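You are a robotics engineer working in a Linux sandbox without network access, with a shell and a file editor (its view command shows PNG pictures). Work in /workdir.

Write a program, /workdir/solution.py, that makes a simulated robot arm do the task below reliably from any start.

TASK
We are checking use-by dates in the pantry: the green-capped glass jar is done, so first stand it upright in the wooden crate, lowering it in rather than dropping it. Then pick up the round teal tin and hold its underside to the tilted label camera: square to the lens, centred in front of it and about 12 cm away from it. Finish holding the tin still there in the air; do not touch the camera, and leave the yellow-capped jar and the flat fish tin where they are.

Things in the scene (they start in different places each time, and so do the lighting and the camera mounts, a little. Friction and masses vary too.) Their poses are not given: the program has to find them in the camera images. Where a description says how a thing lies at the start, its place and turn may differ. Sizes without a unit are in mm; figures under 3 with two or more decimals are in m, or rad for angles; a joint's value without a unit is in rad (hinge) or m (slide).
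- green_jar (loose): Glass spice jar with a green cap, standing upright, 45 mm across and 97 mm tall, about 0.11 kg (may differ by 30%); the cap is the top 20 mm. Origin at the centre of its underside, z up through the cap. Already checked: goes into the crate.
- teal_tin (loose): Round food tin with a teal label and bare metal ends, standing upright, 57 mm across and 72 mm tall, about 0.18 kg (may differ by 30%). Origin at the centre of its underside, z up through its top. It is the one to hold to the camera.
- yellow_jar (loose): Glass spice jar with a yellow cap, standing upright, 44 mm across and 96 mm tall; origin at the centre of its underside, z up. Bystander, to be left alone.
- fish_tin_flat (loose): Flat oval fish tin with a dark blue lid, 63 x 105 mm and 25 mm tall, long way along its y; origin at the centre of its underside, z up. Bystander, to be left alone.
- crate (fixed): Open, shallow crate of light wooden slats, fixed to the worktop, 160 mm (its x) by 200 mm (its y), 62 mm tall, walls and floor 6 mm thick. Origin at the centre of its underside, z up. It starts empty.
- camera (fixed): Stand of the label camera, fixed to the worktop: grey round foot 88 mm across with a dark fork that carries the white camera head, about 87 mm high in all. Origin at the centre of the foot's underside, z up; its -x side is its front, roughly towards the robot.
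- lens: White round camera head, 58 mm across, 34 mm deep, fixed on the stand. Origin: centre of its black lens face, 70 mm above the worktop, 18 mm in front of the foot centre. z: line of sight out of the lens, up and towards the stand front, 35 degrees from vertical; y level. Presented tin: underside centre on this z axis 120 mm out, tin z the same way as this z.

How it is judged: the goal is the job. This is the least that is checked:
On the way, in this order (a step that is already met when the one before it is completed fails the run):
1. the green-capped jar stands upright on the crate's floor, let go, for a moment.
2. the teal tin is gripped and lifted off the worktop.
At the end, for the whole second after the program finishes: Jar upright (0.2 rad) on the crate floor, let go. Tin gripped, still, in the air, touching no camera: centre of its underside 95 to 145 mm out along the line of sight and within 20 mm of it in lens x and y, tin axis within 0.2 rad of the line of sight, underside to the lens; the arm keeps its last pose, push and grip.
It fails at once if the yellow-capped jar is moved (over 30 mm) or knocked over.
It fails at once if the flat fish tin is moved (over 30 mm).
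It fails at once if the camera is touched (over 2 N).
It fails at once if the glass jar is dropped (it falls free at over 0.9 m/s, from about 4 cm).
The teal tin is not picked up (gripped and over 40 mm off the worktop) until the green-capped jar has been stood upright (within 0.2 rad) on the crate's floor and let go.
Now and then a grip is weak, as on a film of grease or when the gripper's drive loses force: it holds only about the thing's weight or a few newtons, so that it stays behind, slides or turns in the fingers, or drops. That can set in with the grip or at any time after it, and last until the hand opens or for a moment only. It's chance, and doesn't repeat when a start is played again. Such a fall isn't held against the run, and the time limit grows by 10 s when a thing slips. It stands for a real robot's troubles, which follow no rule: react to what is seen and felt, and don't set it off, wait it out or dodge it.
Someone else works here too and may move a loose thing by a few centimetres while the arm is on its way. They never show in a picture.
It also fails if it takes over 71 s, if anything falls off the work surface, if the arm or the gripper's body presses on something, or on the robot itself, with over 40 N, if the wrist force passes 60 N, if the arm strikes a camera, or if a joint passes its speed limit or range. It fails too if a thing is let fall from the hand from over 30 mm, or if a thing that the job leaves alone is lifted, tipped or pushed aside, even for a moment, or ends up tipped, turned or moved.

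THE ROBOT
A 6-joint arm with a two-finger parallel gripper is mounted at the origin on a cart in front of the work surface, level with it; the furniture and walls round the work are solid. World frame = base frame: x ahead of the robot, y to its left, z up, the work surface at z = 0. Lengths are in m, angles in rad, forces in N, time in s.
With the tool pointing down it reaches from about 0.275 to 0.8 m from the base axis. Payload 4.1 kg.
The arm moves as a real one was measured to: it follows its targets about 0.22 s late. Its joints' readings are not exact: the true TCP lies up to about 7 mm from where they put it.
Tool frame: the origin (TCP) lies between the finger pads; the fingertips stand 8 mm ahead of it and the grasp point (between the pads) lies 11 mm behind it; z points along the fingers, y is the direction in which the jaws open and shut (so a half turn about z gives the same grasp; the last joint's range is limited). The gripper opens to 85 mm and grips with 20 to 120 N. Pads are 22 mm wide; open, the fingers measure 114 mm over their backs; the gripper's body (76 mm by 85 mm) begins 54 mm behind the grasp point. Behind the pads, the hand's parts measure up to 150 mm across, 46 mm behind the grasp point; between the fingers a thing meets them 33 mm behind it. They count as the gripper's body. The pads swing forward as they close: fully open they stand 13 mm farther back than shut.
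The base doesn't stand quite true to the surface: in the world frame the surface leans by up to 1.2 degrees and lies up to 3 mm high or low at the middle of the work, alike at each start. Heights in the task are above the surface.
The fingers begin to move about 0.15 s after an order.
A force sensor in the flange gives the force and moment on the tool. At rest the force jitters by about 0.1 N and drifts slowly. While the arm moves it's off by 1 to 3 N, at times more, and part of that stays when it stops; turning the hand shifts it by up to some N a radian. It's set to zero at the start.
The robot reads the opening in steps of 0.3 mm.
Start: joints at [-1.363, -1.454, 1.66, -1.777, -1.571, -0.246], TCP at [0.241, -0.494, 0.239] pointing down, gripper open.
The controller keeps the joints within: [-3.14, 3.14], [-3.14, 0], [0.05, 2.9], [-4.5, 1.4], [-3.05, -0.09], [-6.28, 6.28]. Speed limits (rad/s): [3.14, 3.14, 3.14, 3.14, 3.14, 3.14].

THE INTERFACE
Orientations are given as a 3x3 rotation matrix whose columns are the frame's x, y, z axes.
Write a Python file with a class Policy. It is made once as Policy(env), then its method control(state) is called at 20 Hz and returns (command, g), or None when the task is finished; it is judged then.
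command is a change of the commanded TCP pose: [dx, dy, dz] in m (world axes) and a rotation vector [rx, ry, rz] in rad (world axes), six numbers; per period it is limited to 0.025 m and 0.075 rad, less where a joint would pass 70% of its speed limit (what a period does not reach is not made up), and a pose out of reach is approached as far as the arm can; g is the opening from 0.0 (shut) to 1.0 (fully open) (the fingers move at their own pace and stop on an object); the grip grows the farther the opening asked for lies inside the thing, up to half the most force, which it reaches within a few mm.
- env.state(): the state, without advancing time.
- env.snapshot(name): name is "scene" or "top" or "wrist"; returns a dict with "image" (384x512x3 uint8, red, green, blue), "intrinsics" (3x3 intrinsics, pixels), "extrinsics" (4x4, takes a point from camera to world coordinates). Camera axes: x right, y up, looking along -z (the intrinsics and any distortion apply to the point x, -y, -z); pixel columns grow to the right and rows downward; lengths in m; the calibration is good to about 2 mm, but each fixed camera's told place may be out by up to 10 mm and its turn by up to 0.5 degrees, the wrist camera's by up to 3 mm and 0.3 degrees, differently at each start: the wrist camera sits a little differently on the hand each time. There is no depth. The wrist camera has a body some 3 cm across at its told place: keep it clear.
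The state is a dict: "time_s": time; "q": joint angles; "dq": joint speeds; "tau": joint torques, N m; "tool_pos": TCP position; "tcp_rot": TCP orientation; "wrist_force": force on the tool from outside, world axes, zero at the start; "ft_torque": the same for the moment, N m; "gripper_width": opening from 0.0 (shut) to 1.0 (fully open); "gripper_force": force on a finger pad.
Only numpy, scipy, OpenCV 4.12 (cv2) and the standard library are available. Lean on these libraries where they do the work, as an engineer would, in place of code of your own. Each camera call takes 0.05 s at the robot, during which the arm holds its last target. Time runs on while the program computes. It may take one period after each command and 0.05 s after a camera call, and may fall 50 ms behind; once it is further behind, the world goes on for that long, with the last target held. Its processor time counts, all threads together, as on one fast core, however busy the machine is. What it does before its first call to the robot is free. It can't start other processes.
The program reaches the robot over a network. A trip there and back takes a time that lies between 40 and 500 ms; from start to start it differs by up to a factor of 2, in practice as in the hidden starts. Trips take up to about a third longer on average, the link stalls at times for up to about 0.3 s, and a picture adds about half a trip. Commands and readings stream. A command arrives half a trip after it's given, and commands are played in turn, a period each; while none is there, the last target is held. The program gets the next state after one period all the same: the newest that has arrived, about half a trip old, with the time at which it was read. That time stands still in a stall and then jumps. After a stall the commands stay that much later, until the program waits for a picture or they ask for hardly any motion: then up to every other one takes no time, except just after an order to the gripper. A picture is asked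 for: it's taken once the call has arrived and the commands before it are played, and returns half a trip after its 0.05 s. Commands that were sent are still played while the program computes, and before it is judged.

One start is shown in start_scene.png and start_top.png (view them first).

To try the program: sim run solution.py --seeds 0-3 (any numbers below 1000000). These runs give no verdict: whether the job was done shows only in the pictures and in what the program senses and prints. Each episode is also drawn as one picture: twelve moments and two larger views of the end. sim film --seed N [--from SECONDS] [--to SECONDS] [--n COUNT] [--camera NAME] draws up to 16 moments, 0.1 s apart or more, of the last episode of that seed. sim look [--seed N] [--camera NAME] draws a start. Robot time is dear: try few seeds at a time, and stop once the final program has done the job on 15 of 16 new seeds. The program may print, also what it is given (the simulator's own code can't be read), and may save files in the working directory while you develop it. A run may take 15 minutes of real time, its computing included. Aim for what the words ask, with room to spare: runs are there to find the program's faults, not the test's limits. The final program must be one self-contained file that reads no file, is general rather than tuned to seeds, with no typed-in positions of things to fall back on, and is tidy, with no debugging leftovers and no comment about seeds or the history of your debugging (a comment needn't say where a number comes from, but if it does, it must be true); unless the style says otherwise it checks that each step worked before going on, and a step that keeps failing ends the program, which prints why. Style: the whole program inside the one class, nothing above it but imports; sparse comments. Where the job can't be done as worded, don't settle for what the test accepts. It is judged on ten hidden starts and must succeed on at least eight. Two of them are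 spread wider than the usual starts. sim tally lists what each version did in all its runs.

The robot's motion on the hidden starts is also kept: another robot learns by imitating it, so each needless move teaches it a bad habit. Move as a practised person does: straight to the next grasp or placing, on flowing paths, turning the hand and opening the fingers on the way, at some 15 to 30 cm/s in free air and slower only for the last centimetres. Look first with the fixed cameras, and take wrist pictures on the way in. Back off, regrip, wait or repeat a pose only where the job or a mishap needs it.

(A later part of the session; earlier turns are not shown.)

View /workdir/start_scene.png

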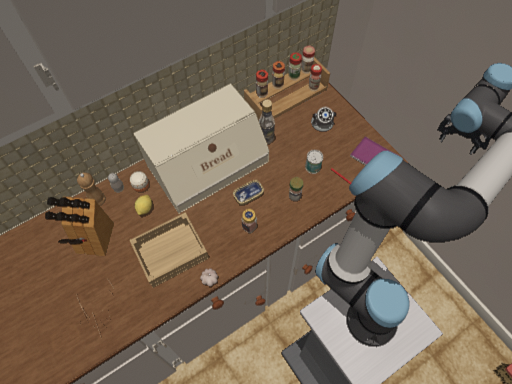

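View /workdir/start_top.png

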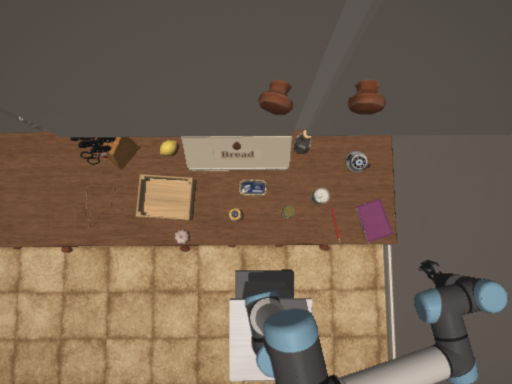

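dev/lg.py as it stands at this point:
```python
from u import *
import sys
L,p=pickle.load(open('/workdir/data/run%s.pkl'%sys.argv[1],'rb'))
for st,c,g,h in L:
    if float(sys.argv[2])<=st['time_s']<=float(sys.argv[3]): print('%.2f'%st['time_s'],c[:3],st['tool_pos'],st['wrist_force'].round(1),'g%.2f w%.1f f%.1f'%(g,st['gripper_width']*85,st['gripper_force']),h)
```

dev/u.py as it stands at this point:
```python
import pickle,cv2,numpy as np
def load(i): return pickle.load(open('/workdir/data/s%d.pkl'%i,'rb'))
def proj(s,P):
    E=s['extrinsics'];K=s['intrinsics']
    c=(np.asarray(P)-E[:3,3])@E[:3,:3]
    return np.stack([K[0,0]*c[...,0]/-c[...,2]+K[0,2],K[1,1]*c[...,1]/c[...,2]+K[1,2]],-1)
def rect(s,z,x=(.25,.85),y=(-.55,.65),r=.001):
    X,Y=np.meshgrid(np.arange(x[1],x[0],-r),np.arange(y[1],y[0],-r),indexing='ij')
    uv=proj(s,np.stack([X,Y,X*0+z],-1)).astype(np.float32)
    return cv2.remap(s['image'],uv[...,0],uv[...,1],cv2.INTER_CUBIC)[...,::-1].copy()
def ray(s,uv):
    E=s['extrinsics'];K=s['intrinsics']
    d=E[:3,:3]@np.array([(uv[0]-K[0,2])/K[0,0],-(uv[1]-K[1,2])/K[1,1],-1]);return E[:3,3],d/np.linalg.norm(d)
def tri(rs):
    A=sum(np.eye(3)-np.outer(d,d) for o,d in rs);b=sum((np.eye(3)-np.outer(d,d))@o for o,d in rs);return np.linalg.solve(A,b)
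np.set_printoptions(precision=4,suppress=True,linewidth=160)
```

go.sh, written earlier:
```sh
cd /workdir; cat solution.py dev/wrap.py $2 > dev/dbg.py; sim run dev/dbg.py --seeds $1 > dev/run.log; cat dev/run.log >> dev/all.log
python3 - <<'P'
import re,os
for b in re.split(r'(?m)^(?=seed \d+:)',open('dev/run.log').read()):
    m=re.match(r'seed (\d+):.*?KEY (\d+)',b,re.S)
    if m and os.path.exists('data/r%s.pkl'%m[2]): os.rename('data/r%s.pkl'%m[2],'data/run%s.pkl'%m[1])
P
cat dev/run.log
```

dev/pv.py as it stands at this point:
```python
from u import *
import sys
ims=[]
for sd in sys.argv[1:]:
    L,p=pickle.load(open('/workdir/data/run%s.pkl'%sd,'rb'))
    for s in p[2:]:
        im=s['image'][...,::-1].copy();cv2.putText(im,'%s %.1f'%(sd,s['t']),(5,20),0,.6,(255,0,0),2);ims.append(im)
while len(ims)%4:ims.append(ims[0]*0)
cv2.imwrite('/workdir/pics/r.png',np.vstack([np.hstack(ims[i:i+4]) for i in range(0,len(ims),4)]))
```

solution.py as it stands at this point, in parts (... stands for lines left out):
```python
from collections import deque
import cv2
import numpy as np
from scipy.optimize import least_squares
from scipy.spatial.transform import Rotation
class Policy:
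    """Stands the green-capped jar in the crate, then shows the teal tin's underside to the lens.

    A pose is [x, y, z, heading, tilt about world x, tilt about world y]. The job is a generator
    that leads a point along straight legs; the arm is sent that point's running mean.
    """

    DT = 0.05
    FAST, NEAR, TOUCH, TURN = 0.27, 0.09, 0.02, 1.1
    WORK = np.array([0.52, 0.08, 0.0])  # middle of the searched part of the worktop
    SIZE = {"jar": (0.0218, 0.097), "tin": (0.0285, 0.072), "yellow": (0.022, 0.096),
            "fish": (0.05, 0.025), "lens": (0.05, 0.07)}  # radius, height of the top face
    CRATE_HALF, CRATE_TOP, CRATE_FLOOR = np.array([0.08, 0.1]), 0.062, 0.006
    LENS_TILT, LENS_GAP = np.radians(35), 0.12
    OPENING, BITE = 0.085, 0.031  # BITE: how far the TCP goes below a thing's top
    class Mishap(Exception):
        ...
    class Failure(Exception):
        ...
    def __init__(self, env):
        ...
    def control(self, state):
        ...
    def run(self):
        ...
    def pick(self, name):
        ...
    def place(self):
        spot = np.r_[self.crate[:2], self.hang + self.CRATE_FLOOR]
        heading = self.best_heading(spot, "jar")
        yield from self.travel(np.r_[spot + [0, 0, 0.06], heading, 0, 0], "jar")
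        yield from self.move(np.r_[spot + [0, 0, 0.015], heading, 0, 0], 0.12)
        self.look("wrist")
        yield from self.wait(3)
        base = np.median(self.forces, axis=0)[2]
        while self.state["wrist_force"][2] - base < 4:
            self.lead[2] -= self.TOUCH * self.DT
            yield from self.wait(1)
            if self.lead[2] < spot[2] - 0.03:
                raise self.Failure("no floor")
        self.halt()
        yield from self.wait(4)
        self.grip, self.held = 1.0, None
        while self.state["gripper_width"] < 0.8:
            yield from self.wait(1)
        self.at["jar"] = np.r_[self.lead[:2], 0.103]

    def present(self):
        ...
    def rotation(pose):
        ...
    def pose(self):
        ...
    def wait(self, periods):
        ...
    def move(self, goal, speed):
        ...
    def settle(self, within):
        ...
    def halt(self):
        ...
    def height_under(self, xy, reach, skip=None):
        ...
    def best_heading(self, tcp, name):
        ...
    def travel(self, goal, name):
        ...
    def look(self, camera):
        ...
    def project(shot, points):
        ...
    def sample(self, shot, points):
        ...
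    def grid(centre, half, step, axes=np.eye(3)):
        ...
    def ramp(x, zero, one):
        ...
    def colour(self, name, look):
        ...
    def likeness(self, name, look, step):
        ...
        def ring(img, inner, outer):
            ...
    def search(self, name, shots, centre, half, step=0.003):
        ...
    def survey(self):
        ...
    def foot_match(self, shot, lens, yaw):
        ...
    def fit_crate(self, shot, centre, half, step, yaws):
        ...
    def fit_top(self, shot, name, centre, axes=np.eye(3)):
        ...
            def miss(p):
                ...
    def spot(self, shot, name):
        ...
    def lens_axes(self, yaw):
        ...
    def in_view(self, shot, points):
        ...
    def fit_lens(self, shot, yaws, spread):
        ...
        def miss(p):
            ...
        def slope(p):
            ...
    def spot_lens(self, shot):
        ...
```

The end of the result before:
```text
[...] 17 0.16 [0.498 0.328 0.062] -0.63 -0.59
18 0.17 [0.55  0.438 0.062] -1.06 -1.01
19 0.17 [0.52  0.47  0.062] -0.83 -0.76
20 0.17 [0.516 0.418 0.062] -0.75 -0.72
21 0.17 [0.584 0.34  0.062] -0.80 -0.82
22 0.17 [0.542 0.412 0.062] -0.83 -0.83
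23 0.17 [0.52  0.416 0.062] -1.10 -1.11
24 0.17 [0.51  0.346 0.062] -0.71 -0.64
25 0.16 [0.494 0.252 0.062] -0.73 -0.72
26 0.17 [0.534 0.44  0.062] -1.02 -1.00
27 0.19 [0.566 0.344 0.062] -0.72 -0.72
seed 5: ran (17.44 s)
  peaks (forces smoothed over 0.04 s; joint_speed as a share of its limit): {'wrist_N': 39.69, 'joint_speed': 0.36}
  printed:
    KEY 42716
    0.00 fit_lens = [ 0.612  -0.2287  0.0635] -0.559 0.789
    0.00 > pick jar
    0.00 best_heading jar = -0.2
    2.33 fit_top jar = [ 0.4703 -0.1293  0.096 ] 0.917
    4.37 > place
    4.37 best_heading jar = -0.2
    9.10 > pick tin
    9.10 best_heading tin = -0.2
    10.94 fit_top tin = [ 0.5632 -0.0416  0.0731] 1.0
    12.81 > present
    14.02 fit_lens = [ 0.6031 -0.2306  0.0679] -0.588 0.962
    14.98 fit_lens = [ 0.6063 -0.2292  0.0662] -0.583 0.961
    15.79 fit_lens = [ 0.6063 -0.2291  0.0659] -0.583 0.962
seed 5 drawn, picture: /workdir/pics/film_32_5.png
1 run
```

```bash
cd /workdir/dev; python3 pv.py 5; python3 lg.py 5 3.2 4.8; echo; python3 lg.py 5 6.4 9.4
```

View /workdir/pics/r.png

View /workdir/pics/film_32_5.png

```text
3.22 [ 0.4703 -0.1293  0.0742] [ 0.4705 -0.129   0.1025] [-1.3 -3.   0.9] g1.00 w85.1 f0.0 None
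3.27 [ 0.4703 -0.1293  0.0711] [ 0.4705 -0.1291  0.0983] [-3.5 -2.5  0.9] g1.00 w85.1 f0.0 None
3.32 [ 0.4703 -0.1293  0.0686] [ 0.4705 -0.1292  0.094 ] [-2.8 -3.8  1.2] g1.00 w85.1 f0.0 None
3.37 [ 0.4703 -0.1293  0.0668] [ 0.4704 -0.1293  0.0897] [-2.4 -2.4  0.7] g1.00 w85.1 f0.0 None
3.42 [ 0.4703 -0.1293  0.0656] [ 0.4704 -0.1293  0.0855] [-3.6 -2.9 -0.1] g1.00 w85.1 f0.0 None
3.47 [ 0.4703 -0.1293  0.065 ] [ 0.4704 -0.1293  0.0816] [-3.3 -3.3 -0.7] g1.00 w85.1 f0.0 None
3.52 [ 0.4703 -0.1293  0.065 ] [ 0.4704 -0.1293  0.0779] [-2.5 -2.6 -0.2] g1.00 w85.1 f0.0 None
3.57 [ 0.4703 -0.1293  0.065 ] [ 0.4703 -0.1293  0.0747] [-2.2 -3.   0.2] g1.00 w85.1 f0.0 None
3.62 [ 0.4703 -0.1293  0.065 ] [ 0.4703 -0.1293  0.072 ] [-3.2 -3.  -0.1] g1.00 w85.1 f0.0 None
3.67 [ 0.4703 -0.1293  0.065 ] [ 0.4703 -0.1294  0.07  ] [-2.3 -2.7 -0.3] g0.00 w85.1 f0.0 None
3.68 [ 0.4703 -0.1293  0.065 ] [ 0.4703 -0.1294  0.0693] [-2.3 -2.8  0.1] g0.00 w85.1 f0.0 None
3.68 [ 0.4703 -0.1293  0.065 ] [ 0.4703 -0.1294  0.0693] [-2.3 -2.8  0.1] g0.00 w85.1 f0.0 None
3.82 [ 0.4703 -0.1293  0.065 ] [ 0.4703 -0.1293  0.0663] [-2.6 -3.4 -0.5] g0.00 w85.1 f0.0 None
3.87 [ 0.4703 -0.1293  0.065 ] [ 0.4703 -0.1293  0.0659] [-2.7 -3.5 -0.1] g0.00 w85.1 f0.0 None
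3.92 [ 0.4703 -0.1293  0.065 ] [ 0.4703 -0.1293  0.0655] [-2.6 -3.5  0.2] g0.00 w85.1 f0.0 None
3.97 [ 0.4703 -0.1293  0.065 ] [ 0.4703 -0.1293  0.0653] [-2.9 -3.3  0.8] g0.00 w84.4 f0.0 None
4.01 [ 0.4703 -0.1293  0.065 ] [ 0.4703 -0.1293  0.0652] [-2.5 -3.5  0.5] g0.00 w79.5 f0.0 None
4.06 [ 0.4703 -0.1293  0.065 ] [ 0.4703 -0.1293  0.0651] [-2.6 -3.3  0.7] g0.00 w72.9 f0.0 None
4.11 [ 0.4703 -0.1293  0.065 ] [ 0.4703 -0.1293  0.0651] [-2.6 -3.3  0.9] g0.00 w66.0 f0.0 None
4.17 [ 0.4703 -0.1293  0.065 ] [ 0.4703 -0.1293  0.065 ] [-2.8 -3.2  0.7] g0.00 w57.5 f0.0 None
4.22 [ 0.4703 -0.1293  0.065 ] [ 0.4703 -0.1293  0.065 ] [-2.7 -3.6  0.6] g0.00 w50.3 f0.0 None
4.27 [ 0.4703 -0.1293  0.065 ] [ 0.4704 -0.1294  0.0651] [-1.9 -1.4 11.8] g0.00 w43.4 f60.1 None
4.32 [ 0.4703 -0.1293  0.065 ] [ 0.4705 -0.1295  0.0653] [-2.7 -3.1  4.8] g0.00 w43.0 f60.8 None
4.37 [ 0.4703 -0.1293  0.066 ] [ 0.4705 -0.1295  0.0653] [-2.4 -2.9  4.8] g0.00 w43.0 f60.8 jar
4.64 [ 0.4703 -0.1293  0.0682] [ 0.4706 -0.1295  0.0653] [-2.7 -3.   4.7] g0.00 w43.0 f60.8 jar
4.69 [ 0.4703 -0.1293  0.0717] [ 0.4705 -0.1295  0.0653] [-2.4 -2.4  5.5] g0.00 w43.0 f60.8 jar
4.73 [ 0.4703 -0.1293  0.0767] [ 0.4705 -0.1295  0.0653] [-2.5 -2.4  4.5] g0.00 w43.0 f60.8 jar
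4.79 [ 0.4703 -0.1293  0.0832] [ 0.4704 -0.1294  0.0654] [-2.4 -3.6 -0.9] g0.00 w43.0 f60.8 jar

6.44 [0.5316 0.219  0.1438] [0.5187 0.1391 0.1776] [-1.5 -2.8 -1.2] g0.00 w43.0 f60.8 jar
6.49 [0.5331 0.2273 0.1378] [0.5208 0.1512 0.1736] [-2.1 -3.7 -1.3] g0.00 w43.0 f60.8 jar
6.54 [0.5342 0.234  0.1317] [0.523  0.1632 0.1691] [-1.8 -3.4 -1.8] g0.00 w43.0 f60.8 jar
6.59 [0.5351 0.239  0.1257] [0.5251 0.1752 0.1643] [-2.7 -2.2 -0.5] g0.00 w43.0 f60.8 jar
6.63 [0.5357 0.2423 0.1198] [0.5268 0.1849 0.16  ] [-1.8 -2.5 -0.5] g0.00 w43.0 f60.8 jar
6.69 [0.536  0.244  0.1141] [0.529  0.1978 0.1537] [-3.  -1.6  0.2] g0.00 w43.0 f60.8 jar
6.74 [0.536  0.244  0.1085] [0.5307 0.2079 0.1481] [-3.4 -3.7  0. ] g0.00 w43.0 f60.8 jar
6.79 [0.536  0.244  0.1028] [0.5321 0.2167 0.1422] [-3.  -3.1 -1.4] g0.00 w43.0 f60.8 jar
6.84 [0.536 0.244 0.098] [0.5333 0.2242 0.1363] [-2.  -2.8 -2. ] g0.00 w43.0 f60.8 jar
7.05 [0.536 0.244 0.094] [0.5355 0.2403 0.1131] [-2.4 -2.8 -1.4] g0.00 w43.0 f60.8 jar
7.10 [0.536  0.244  0.0908] [0.5356 0.2416 0.1096] [-2.4 -3.  -1.2] g0.00 w43.0 f60.8 jar
7.15 [0.536  0.244  0.0882] [0.5357 0.2425 0.1072] [-3.2 -2.9 -0.7] g0.00 w43.0 f60.8 jar
7.20 [0.536  0.244  0.0863] [0.5359 0.243  0.1049] [-3.2 -2.4  0. ] g0.00 w43.0 f60.8 jar
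7.25 [0.536  0.244  0.0851] [0.5359 0.2434 0.1023] [-2.5 -3.7  0.4] g0.00 w43.0 f60.8 jar
7.30 [0.536  0.244  0.0845] [0.5359 0.2436 0.0993] [-2.7 -3.1 -0.6] g0.00 w43.0 f60.8 jar
7.35 [0.536  0.244  0.0838] [0.536  0.2437 0.0963] [-2.4 -2.7 -0.6] g0.00 w43.0 f60.8 jar
7.40 [0.536 0.244 0.083] [0.536  0.2438 0.0935] [-2.2 -4.  -0.4] g0.00 w43.0 f60.8 jar
7.45 [0.536 0.244 0.082] [0.536  0.2439 0.0911] [-3.  -3.5 -0.9] g0.00 w43.0 f60.8 jar
7.49 [0.536 0.244 0.081] [0.5359 0.2439 0.0893] [-1.6 -2.5 -0.9] g0.00 w43.0 f60.8 jar
7.55 [0.536 0.244 0.08 ] [0.5359 0.2439 0.0874] [-3.  -2.8 -0.9] g0.00 w43.0 f60.8 jar
7.59 [0.536 0.244 0.079] [0.5359 0.244  0.0863] [-2.5 -3.4 -0.9] g0.00 w43.0 f60.8 jar
7.65 [0.536 0.244 0.078] [0.5359 0.244  0.0849] [-2.5 -3.  -0.8] g0.00 w43.0 f60.8 jar
7.70 [0.536 0.244 0.077] [0.5359 0.244  0.0838] [-2.5 -3.5 -0.8] g0.00 w43.0 f60.8 jar
7.75 [0.536 0.244 0.076] [0.5359 0.244  0.0827] [-2.5 -2.7 -0.8] g0.00 w43.0 f60.8 jar
7.80 [0.536 0.244 0.075] [0.5359 0.244  0.0817] [-2.9 -2.7 -0.3] g0.00 w43.0 f60.8 jar
7.85 [0.536 0.244 0.074] [0.5359 0.244  0.0807] [-2.5 -3.4 -1.4] g0.00 w43.0 f60.8 jar
7.90 [0.536 0.244 0.073] [0.5359 0.244  0.0797] [-2.3 -2.6 -0.5] g0.00 w43.0 f60.8 jar
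7.95 [0.536 0.244 0.072] [0.5359 0.244  0.0787] [-2.6 -2.6 -0.9] g0.00 w43.0 f60.8 jar
8.00 [0.536 0.244 0.071] [0.5359 0.244  0.0777] [-2.1 -2.7 -1.1] g0.00 w43.0 f60.8 jar
8.05 [0.536 0.244 0.07 ] [0.5359 0.244  0.0767] [-2.  -2.8 -0.8] g0.00 w43.0 f60.8 jar
8.10 [0.536 0.244 0.069] [0.5359 0.244  0.0757] [-2.4 -2.4 -0.6] g0.00 w43.0 f60.8 jar
8.15 [0.536 0.244 0.068] [0.5359 0.244  0.0747] [-2.4 -3.  -0.4] g0.00 w43.0 f60.8 jar
8.20 [0.536 0.244 0.067] [0.5359 0.244  0.0736] [-2.9 -2.8 -0.7] g0.00 w43.0 f60.8 jar
8.25 [0.536 0.244 0.066] [0.5359 0.244  0.0726] [-2.5 -2.4 -0.5] g0.00 w43.0 f60.8 jar
8.30 [0.536 0.244 0.065] [0.5359 0.244  0.0716] [-2.3 -2.8 -0.4] g0.00 w43.0 f60.8 jar
8.35 [0.536 0.244 0.064] [0.5359 0.244  0.0706] [-2.  -2.9 -0.6] g0.00 w43.0 f60.8 jar
8.40 [0.536 0.244 0.063] [0.5359 0.244  0.0697] [-2.  -2.8 -1.1] g0.00 w43.0 f60.8 jar
8.45 [0.5361 0.244  0.0688] [0.5361 0.244  0.0688] [-4.6 -3.8 13.4] g0.00 w43.0 f61.7 jar
8.50 [0.5361 0.244  0.0688] [0.5366 0.2441 0.0687] [-7.2 -4.2 24.7] g0.00 w43.0 f62.6 jar
8.55 [0.5361 0.244  0.0688] [0.5371 0.2442 0.0685] [-9.5 -4.5 35.6] g0.00 w43.4 f63.6 jar
8.60 [0.5361 0.244  0.0688] [0.5375 0.2443 0.0684] [-11.   -4.4  42.6] g0.00 w43.4 f64.2 jar
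8.65 [0.5361 0.244  0.0688] [0.5375 0.2443 0.0686] [-7.3 -3.7 30.9] g1.00 w43.4 f63.4 None
8.70 [0.5361 0.244  0.0688] [0.5373 0.2443 0.0687] [-1.9 -2.3 18.5] g1.00 w43.0 f62.2 None
8.75 [0.5361 0.244  0.0688] [0.5372 0.2443 0.0689] [-0.3 -1.8 11.7] g1.00 w43.0 f61.7 None
8.80 [0.5361 0.244  0.0688] [0.5369 0.2442 0.0689] [-0.7 -2.2  8.1] g1.00 w43.0 f61.5 None
8.85 [0.5361 0.244  0.0688] [0.5367 0.2441 0.069 ] [-1.3 -3.1  6.3] g1.00 w43.0 f61.4 None
8.90 [0.5361 0.244  0.0688] [0.5364 0.2441 0.0689] [-2.4 -3.1  0.1] g1.00 w45.7 f0.0 None
8.95 [0.5361 0.244  0.0688] [0.5361 0.244  0.0686] [-3.  -2.8  0.3] g1.00 w52.6 f0.0 None
9.00 [0.5361 0.244  0.0688] [0.5361 0.244  0.0687] [-2.4 -3.2 -0.1] g1.00 w59.8 f0.0 None
9.05 [0.5361 0.244  0.0688] [0.5361 0.244  0.0687] [-2.5 -3.  -0.1] g1.00 w67.0 f0.0 None
9.10 [0.5361 0.244  0.0699] [0.5361 0.244  0.0687] [-2.9 -3.2  0.2] g1.00 w73.9 f0.0 None
9.15 [0.5361 0.244  0.072 ] [0.5361 0.244  0.0688] [-2.7 -3.   0.3] g1.00 w80.5 f0.0 None
9.19 [0.5361 0.244  0.0757] [0.5361 0.244  0.0688] [-2.4 -2.9  0.5] g1.00 w84.4 f0.0 None
9.25 [0.5361 0.244  0.0809] [0.5361 0.244  0.0688] [-2.5 -2.8  0.2] g1.00 w85.1 f0.0 None
9.29 [0.5361 0.244  0.0876] [0.5361 0.244  0.0689] [-2.4 -3.2 -0.1] g1.00 w85.1 f0.0 None
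9.35 [0.5361 0.244  0.0959] [0.536  0.244  0.0695] [-2.  -2.8  0.3] g1.00 w85.1 f0.0 None
9.40 [0.5361 0.244  0.1057] [0.536  0.244  0.0707] [-2.2 -2.7 -0.9] g1.00 w85.1 f0.0 None
```

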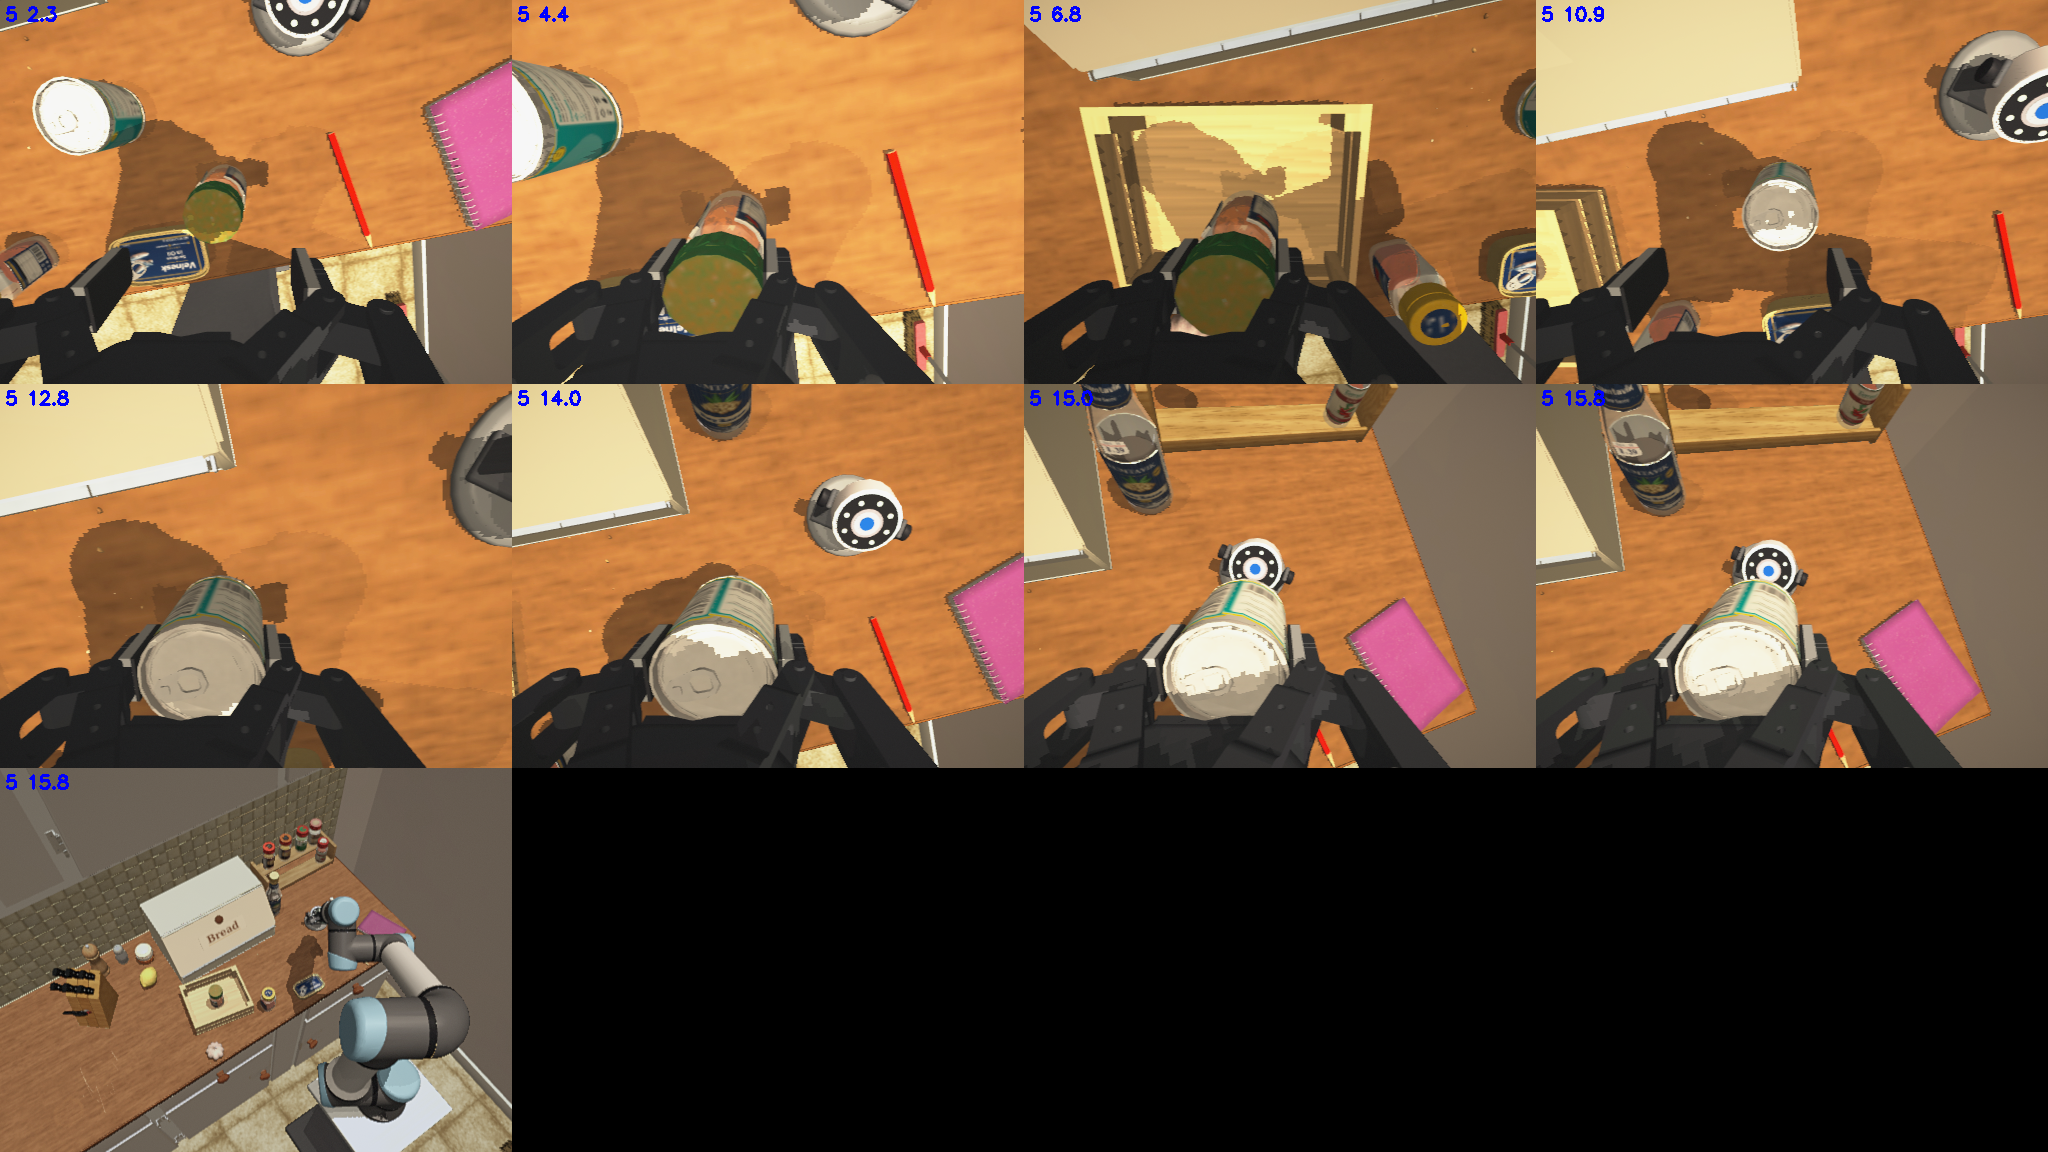

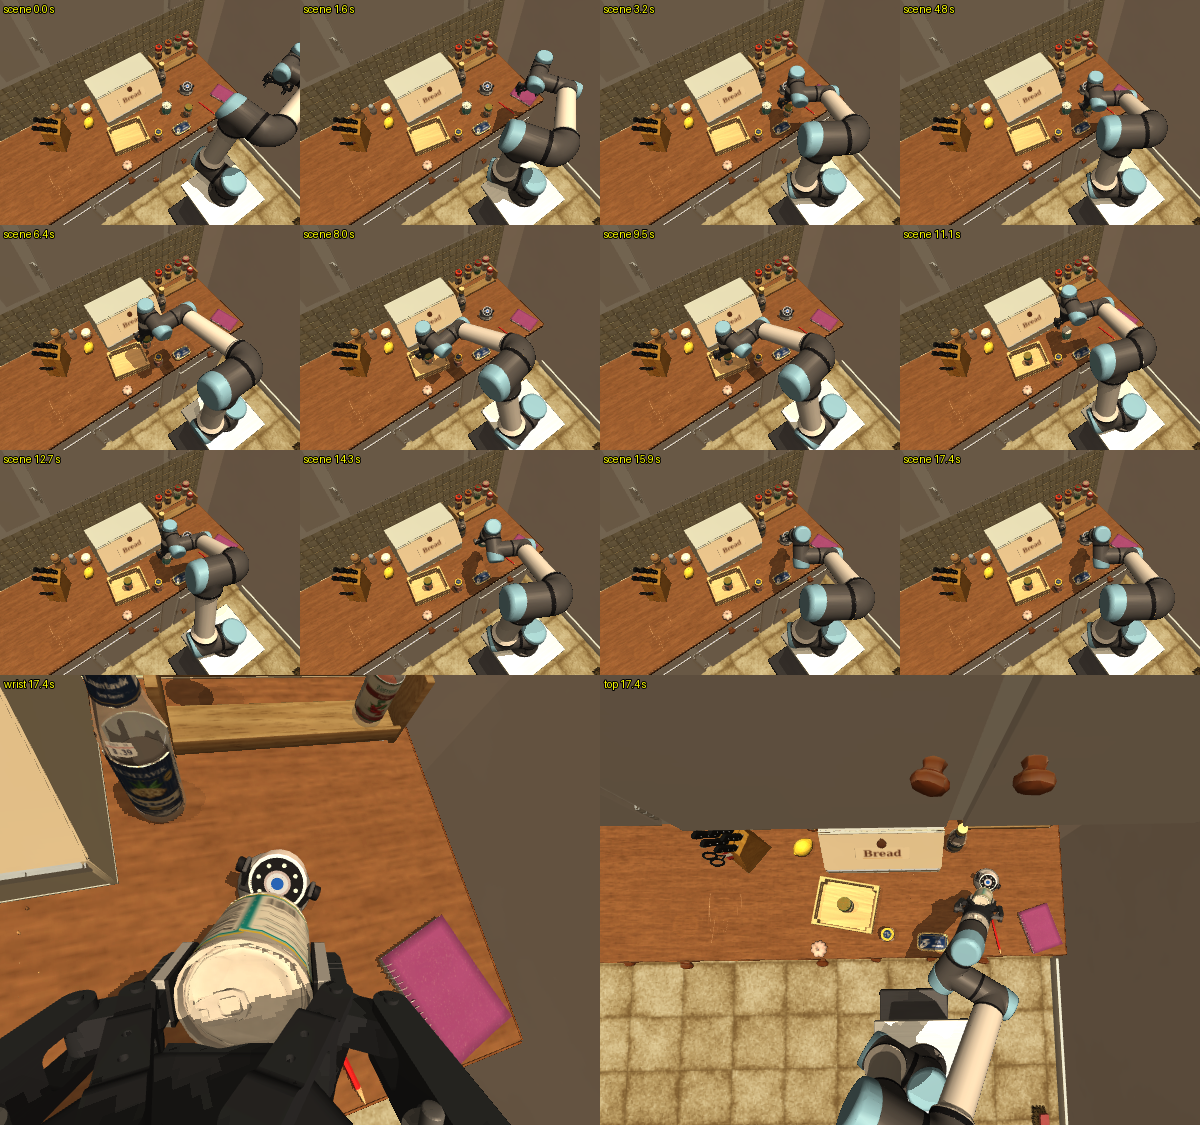

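```bash
cd /workdir; python3 - <<'E'
s=open('solution.py').read()
s=s.replace("0.27, 0.09, 0.02, 1.1","0.27, 0.09, 0.009, 1.1")
s=s.replace("spot + [0, 0, 0.015]","spot + [0, 0, 0.012]")
s=s.replace("        self.halt()\n        yield from self.wait(4)\n","        print('contact',self.state['tool_pos'][2]-spot[2],self.crate,self.at['jar'])\n        self.halt()\n        yield from self.wait(1)\n")
s=s.replace("range(3):\n            axes","range(2):\n            axes")
open('solution.py','w').write(s)
E
bash dev/go.sh 18-25 | grep -v -e '> ' -e KEY -e printed -e drawn; cd dev; cat > sm.py <<'E'
from u import *
import sys
for sd in sys.argv[1:]:
    L,p=pickle.load(open('/workdir/data/run%s.pkl'%sd,'rb'))
    for n in('jar','tin'):
        a=np.array([(s['gripper_width']*85,s['gripper_force']) for s,c,g,h in L if h==n])
        if len(a):print(sd,n,'w %.1f..%.1f f %.1f..%.1f'%(a[:,0].min(),a[:,0].max(),a[:,1].min(),a[:,1].max()),'fixed',p[2]['at'][n],'final',p[-1]['at'][n])
E
python3 sm.py $(seq 18 25); sed -i 's/while len(ims)%4/ims=[cv2.resize(i,None,fx=.5,fy=.5,interpolation=cv2.INTER_AREA) for i in ims] if len(ims)>20 else ims;N=8 if len(ims)>20 else 4\nwhile len(ims)%N/; s/i:i+4/i:i+N/; s/len(ims),4)/len(ims),N)/' pv.py; python3 pv.py $(seq 18 25)
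```

View /workdir/pics/r.png

```text
seed 18: ran (19.71 s, 0.05 s of it while the program computed)
  peaks (forces smoothed over 0.04 s; joint_speed as a share of its limit): {'wrist_N': 15.63, 'joint_speed': 0.3}; upsets: ['green_jar was moved 35 mm at 2.3 s']
    0.00 fit_lens = [ 0.5945 -0.2285  0.0605] -1.015 0.784
    0.00 best_heading jar = -0.8
    2.75 fit_top jar = [0.4721 0.0227 0.0979] 0.861
    2.75 best_heading jar = -1.0
    3.92 fit_top jar = [0.4722 0.0225 0.0978] 0.917
    5.86 best_heading jar = -0.2
    contact -0.0012786651700402024 [0.55  0.438 0.062] [0.4722 0.0225 0.0978]
    11.14 best_heading tin = -0.5
    14.19 fit_top tin = [ 0.4856 -0.1708  0.0792] 0.931
    17.20 fit_lens = [ 0.5914 -0.2293  0.0705] -1.027 0.931
    18.10 fit_lens = [ 0.5906 -0.2311  0.0664] -1.031 0.969
seed 19: ran (19.0 s, 0.06 s of it while the program computed)
  peaks (forces smoothed over 0.04 s; joint_speed as a share of its limit): {'wrist_N': 15.08, 'joint_speed': 0.35}
    0.00 fit_lens = [ 0.5775 -0.2073  0.055 ] -0.765 0.771
    0.00 best_heading jar = -0.2
    3.39 fit_top jar = [0.4519 0.1625 0.0953] 0.778
    5.58 best_heading jar = -0.2
    contact -0.0004008105212182089 [0.52  0.47  0.062] [0.4519 0.1625 0.0953]
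    10.38 best_heading tin = -0.2
    12.82 fit_top tin = [0.4639 0.0139 0.0726] 0.611
    16.22 fit_lens = [ 0.5805 -0.2149  0.0685] -0.782 0.583
    17.26 fit_lens = [ 0.5809 -0.2111  0.0659] -0.788 0.92
seed 20: ran (20.82 s, 0.07 s of it while the program computed)
  peaks (forces smoothed over 0.04 s; joint_speed as a share of its limit): {'wrist_N': 18.64, 'joint_speed': 0.31}; upsets: ['green_jar was moved 26 mm at 1.7 s']
    0.00 fit_lens = [ 0.5809 -0.2823  0.0602] -0.724 0.795
    0.00 best_heading jar = -0.8
    2.34 fit_top jar = [ 0.5128 -0.1589  0.1   ] 0.861
    2.34 best_heading jar = -0.2
    3.73 fit_top jar = [ 0.5123 -0.1599  0.1005] 0.931
    5.68 best_heading jar = -0.2
    contact -0.011538398853860474 [0.516 0.418 0.062] [ 0.5123 -0.1599  0.1005]
    12.70 best_heading tin = 0.1
    15.00 fit_top tin = [0.4751 0.0148 0.0771] 0.889
    18.27 fit_lens = [ 0.5723 -0.2713  0.0687] -0.736 0.961
    19.18 fit_lens = [ 0.5729 -0.2693  0.0669] -0.733 0.968
seed 21: ran (18.28 s, 0.07 s of it while the program computed)
  peaks (forces smoothed over 0.04 s; joint_speed as a share of its limit): {'wrist_N': 19.36, 'joint_speed': 0.37}
    0.00 fit_lens = [ 0.6136 -0.3427  0.0635] -0.82 0.804
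    0.00 best_heading jar = -0.2
    2.72 fit_top jar = [ 0.4223 -0.0141  0.0972] 0.944
    4.69 best_heading jar = -0.2
    contact -0.0003408097360179385 [0.584 0.34  0.062] [ 0.4223 -0.0141  0.0972]
    9.80 best_heading tin = -0.2
    12.50 fit_top tin = [ 0.529  -0.178   0.0785] 0.972
    15.57 fit_lens = [ 0.6009 -0.3428  0.0715] -0.818 0.965
    16.59 fit_lens = [ 0.6027 -0.3429  0.0672] -0.822 0.972
seed 22: ran (18.86 s, 0.08 s of it while the program computed)
  peaks (forces smoothed over 0.04 s; joint_speed as a share of its limit): {'wrist_N': 10.72, 'joint_speed': 0.22}
    0.00 fit_lens = [ 0.6542 -0.2264  0.0568] -0.837 0.777
    0.00 best_heading jar = -0.2
    2.84 fit_top jar = [ 0.5462 -0.025   0.097 ] 0.972
    5.09 best_heading jar = -0.2
    contact -0.002263055852933099 [0.542 0.412 0.062] [ 0.5462 -0.025   0.097 ]
    10.56 best_heading tin = -0.2
    12.60 fit_top tin = [0.4731 0.085  0.0717] 0.806
    16.16 fit_lens = [ 0.6667 -0.2341  0.0684] -0.853 0.959
    17.20 fit_lens = [ 0.6659 -0.2332  0.0652] -0.858 0.968
seed 23: ran (19.67 s, 0.09 s of it while the program computed)
  peaks (forces smoothed over 0.04 s; joint_speed as a share of its limit): {'wrist_N': 13.25, 'joint_speed': 0.34}; upsets: ['green_jar was moved 27 mm at 1.7 s']
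    0.00 fit_lens = [ 0.6502 -0.2736  0.0569] -1.112 0.778
    0.00 best_heading jar = -0.2
    2.48 fit_top jar = [ 0.5061 -0.0984  0.1017] 0.944
    2.48 best_heading jar = -0.2
    3.41 fit_top jar = [ 0.506  -0.0984  0.1019] 0.903
    5.37 best_heading jar = -0.2
    contact -0.0002929432869273052 [0.52  0.416 0.062] [ 0.506  -0.0984  0.1019]
    11.01 best_heading tin = -0.2
    13.76 fit_top tin = [ 0.6056 -0.1289  0.0786] 0.861
    17.08 fit_lens = [ 0.6443 -0.2737  0.0712] -1.103 0.955
    18.01 fit_lens = [ 0.6454 -0.2735  0.0696] -1.102 0.961
seed 24: ran (19.7 s, 0.05 s of it while the program computed)
  peaks (forces smoothed over 0.04 s; joint_speed as a share of its limit): {'wrist_N': 16.87, 'joint_speed': 0.2}; upsets: ['green_jar was moved 35 mm at 2.3 s']
    0.00 fit_lens = [ 0.6237 -0.278   0.0631] -0.638 0.763
    0.00 best_heading jar = -0.4
    2.97 fit_top jar = [ 0.5366 -0.0301  0.0972] 0.986
    2.97 best_heading jar = -0.2
    3.95 fit_top jar = [ 0.5362 -0.0297  0.0974] 0.986
    5.93 best_heading jar = -0.2
    contact -0.0023443626206915563 [0.51  0.346 0.062] [ 0.5362 -0.0297  0.0974]
    11.21 best_heading tin = -0.2
    12.92 fit_top tin = [0.4234 0.1243 0.0712] 0.903
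    16.90 fit_lens = [ 0.6244 -0.2839  0.0679] -0.662 0.956
    17.99 fit_lens = [ 0.6239 -0.2816  0.0659] -0.665 0.961
seed 25: ran (17.2 s, 0.07 s of it while the program computed)
  peaks (forces smoothed over 0.04 s; joint_speed as a share of its limit): {'wrist_N': 19.87, 'joint_speed': 0.37}
    0.00 fit_lens = [ 0.6006 -0.364   0.0604] -0.725 0.789
    0.00 best_heading jar = -0.2
    2.52 fit_top jar = [ 0.4377 -0.0572  0.0987] 0.972
    4.47 best_heading jar = -0.2
    contact -0.0014422515342414344 [0.494 0.252 0.062] [ 0.4377 -0.0572  0.0987]
    9.24 best_heading tin = -0.2
    11.55 fit_top tin = [ 0.5595 -0.155   0.0783] 0.958
    14.57 fit_lens = [ 0.6101 -0.3561  0.07  ] -0.729 0.953
    15.54 fit_lens = [ 0.6126 -0.3553  0.0653] -0.728 0.964
8 run
18 jar w 43.4..43.4 f 60.9..61.5 fixed [0.4432 0.0119 0.097 ] final [0.5501 0.438  0.103 ]
18 tin w 55.8..55.8 f 63.7..64.1 fixed [ 0.4871 -0.1573  0.072 ] final [ 0.4856 -0.1708  0.0792]
19 jar w 43.4..43.4 f 60.8..61.2 fixed [0.4483 0.1693 0.097 ] final [0.5201 0.47   0.103 ]
19 tin w 55.8..55.8 f 63.5..63.9 fixed [0.4636 0.026  0.072 ] final [0.4639 0.0139 0.0726]
20 jar w 43.0..44.0 f 18.1..61.1 fixed [ 0.5358 -0.186   0.097 ] final [0.5162 0.4181 0.103 ]
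20 tin w 55.8..55.8 f 63.3..63.7 fixed [0.4704 0.008  0.072 ] final [0.4751 0.0148 0.0771]
21 jar w 43.0..43.0 f 60.7..61.2 fixed [ 0.4273 -0.0074  0.097 ] final [0.5841 0.34   0.103 ]
21 tin w 55.8..55.8 f 63.7..64.3 fixed [ 0.534  -0.1699  0.072 ] final [ 0.529  -0.178   0.0785]
22 jar w 43.4..43.4 f 61.0..61.3 fixed [ 0.5363 -0.0201  0.097 ] final [0.5419 0.412  0.103 ]
22 tin w 55.8..55.8 f 63.3..63.8 fixed [0.4631 0.0883 0.072 ] final [0.4731 0.085  0.0717]
23 jar w 43.0..44.0 f 12.3..63.0 fixed [ 0.4833 -0.1145  0.097 ] final [0.5199 0.416  0.103 ]
23 tin w 55.8..55.8 f 63.7..64.4 fixed [ 0.6005 -0.1245  0.072 ] final [ 0.6056 -0.1289  0.0786]
24 jar w 43.0..43.0 f 60.8..61.3 fixed [ 0.5584 -0.0039  0.097 ] final [0.51  0.346 0.103]
24 tin w 55.8..56.2 f 53.9..63.7 fixed [0.4133 0.1325 0.072 ] final [0.4234 0.1243 0.0712]
25 jar w 43.4..43.4 f 60.6..61.6 fixed [ 0.4272 -0.0618  0.097 ] final [0.4941 0.252  0.103 ]
25 tin w 55.8..55.8 f 63.6..64.3 fixed [ 0.5452 -0.1538  0.072 ] final [ 0.5595 -0.155   0.0783]
```

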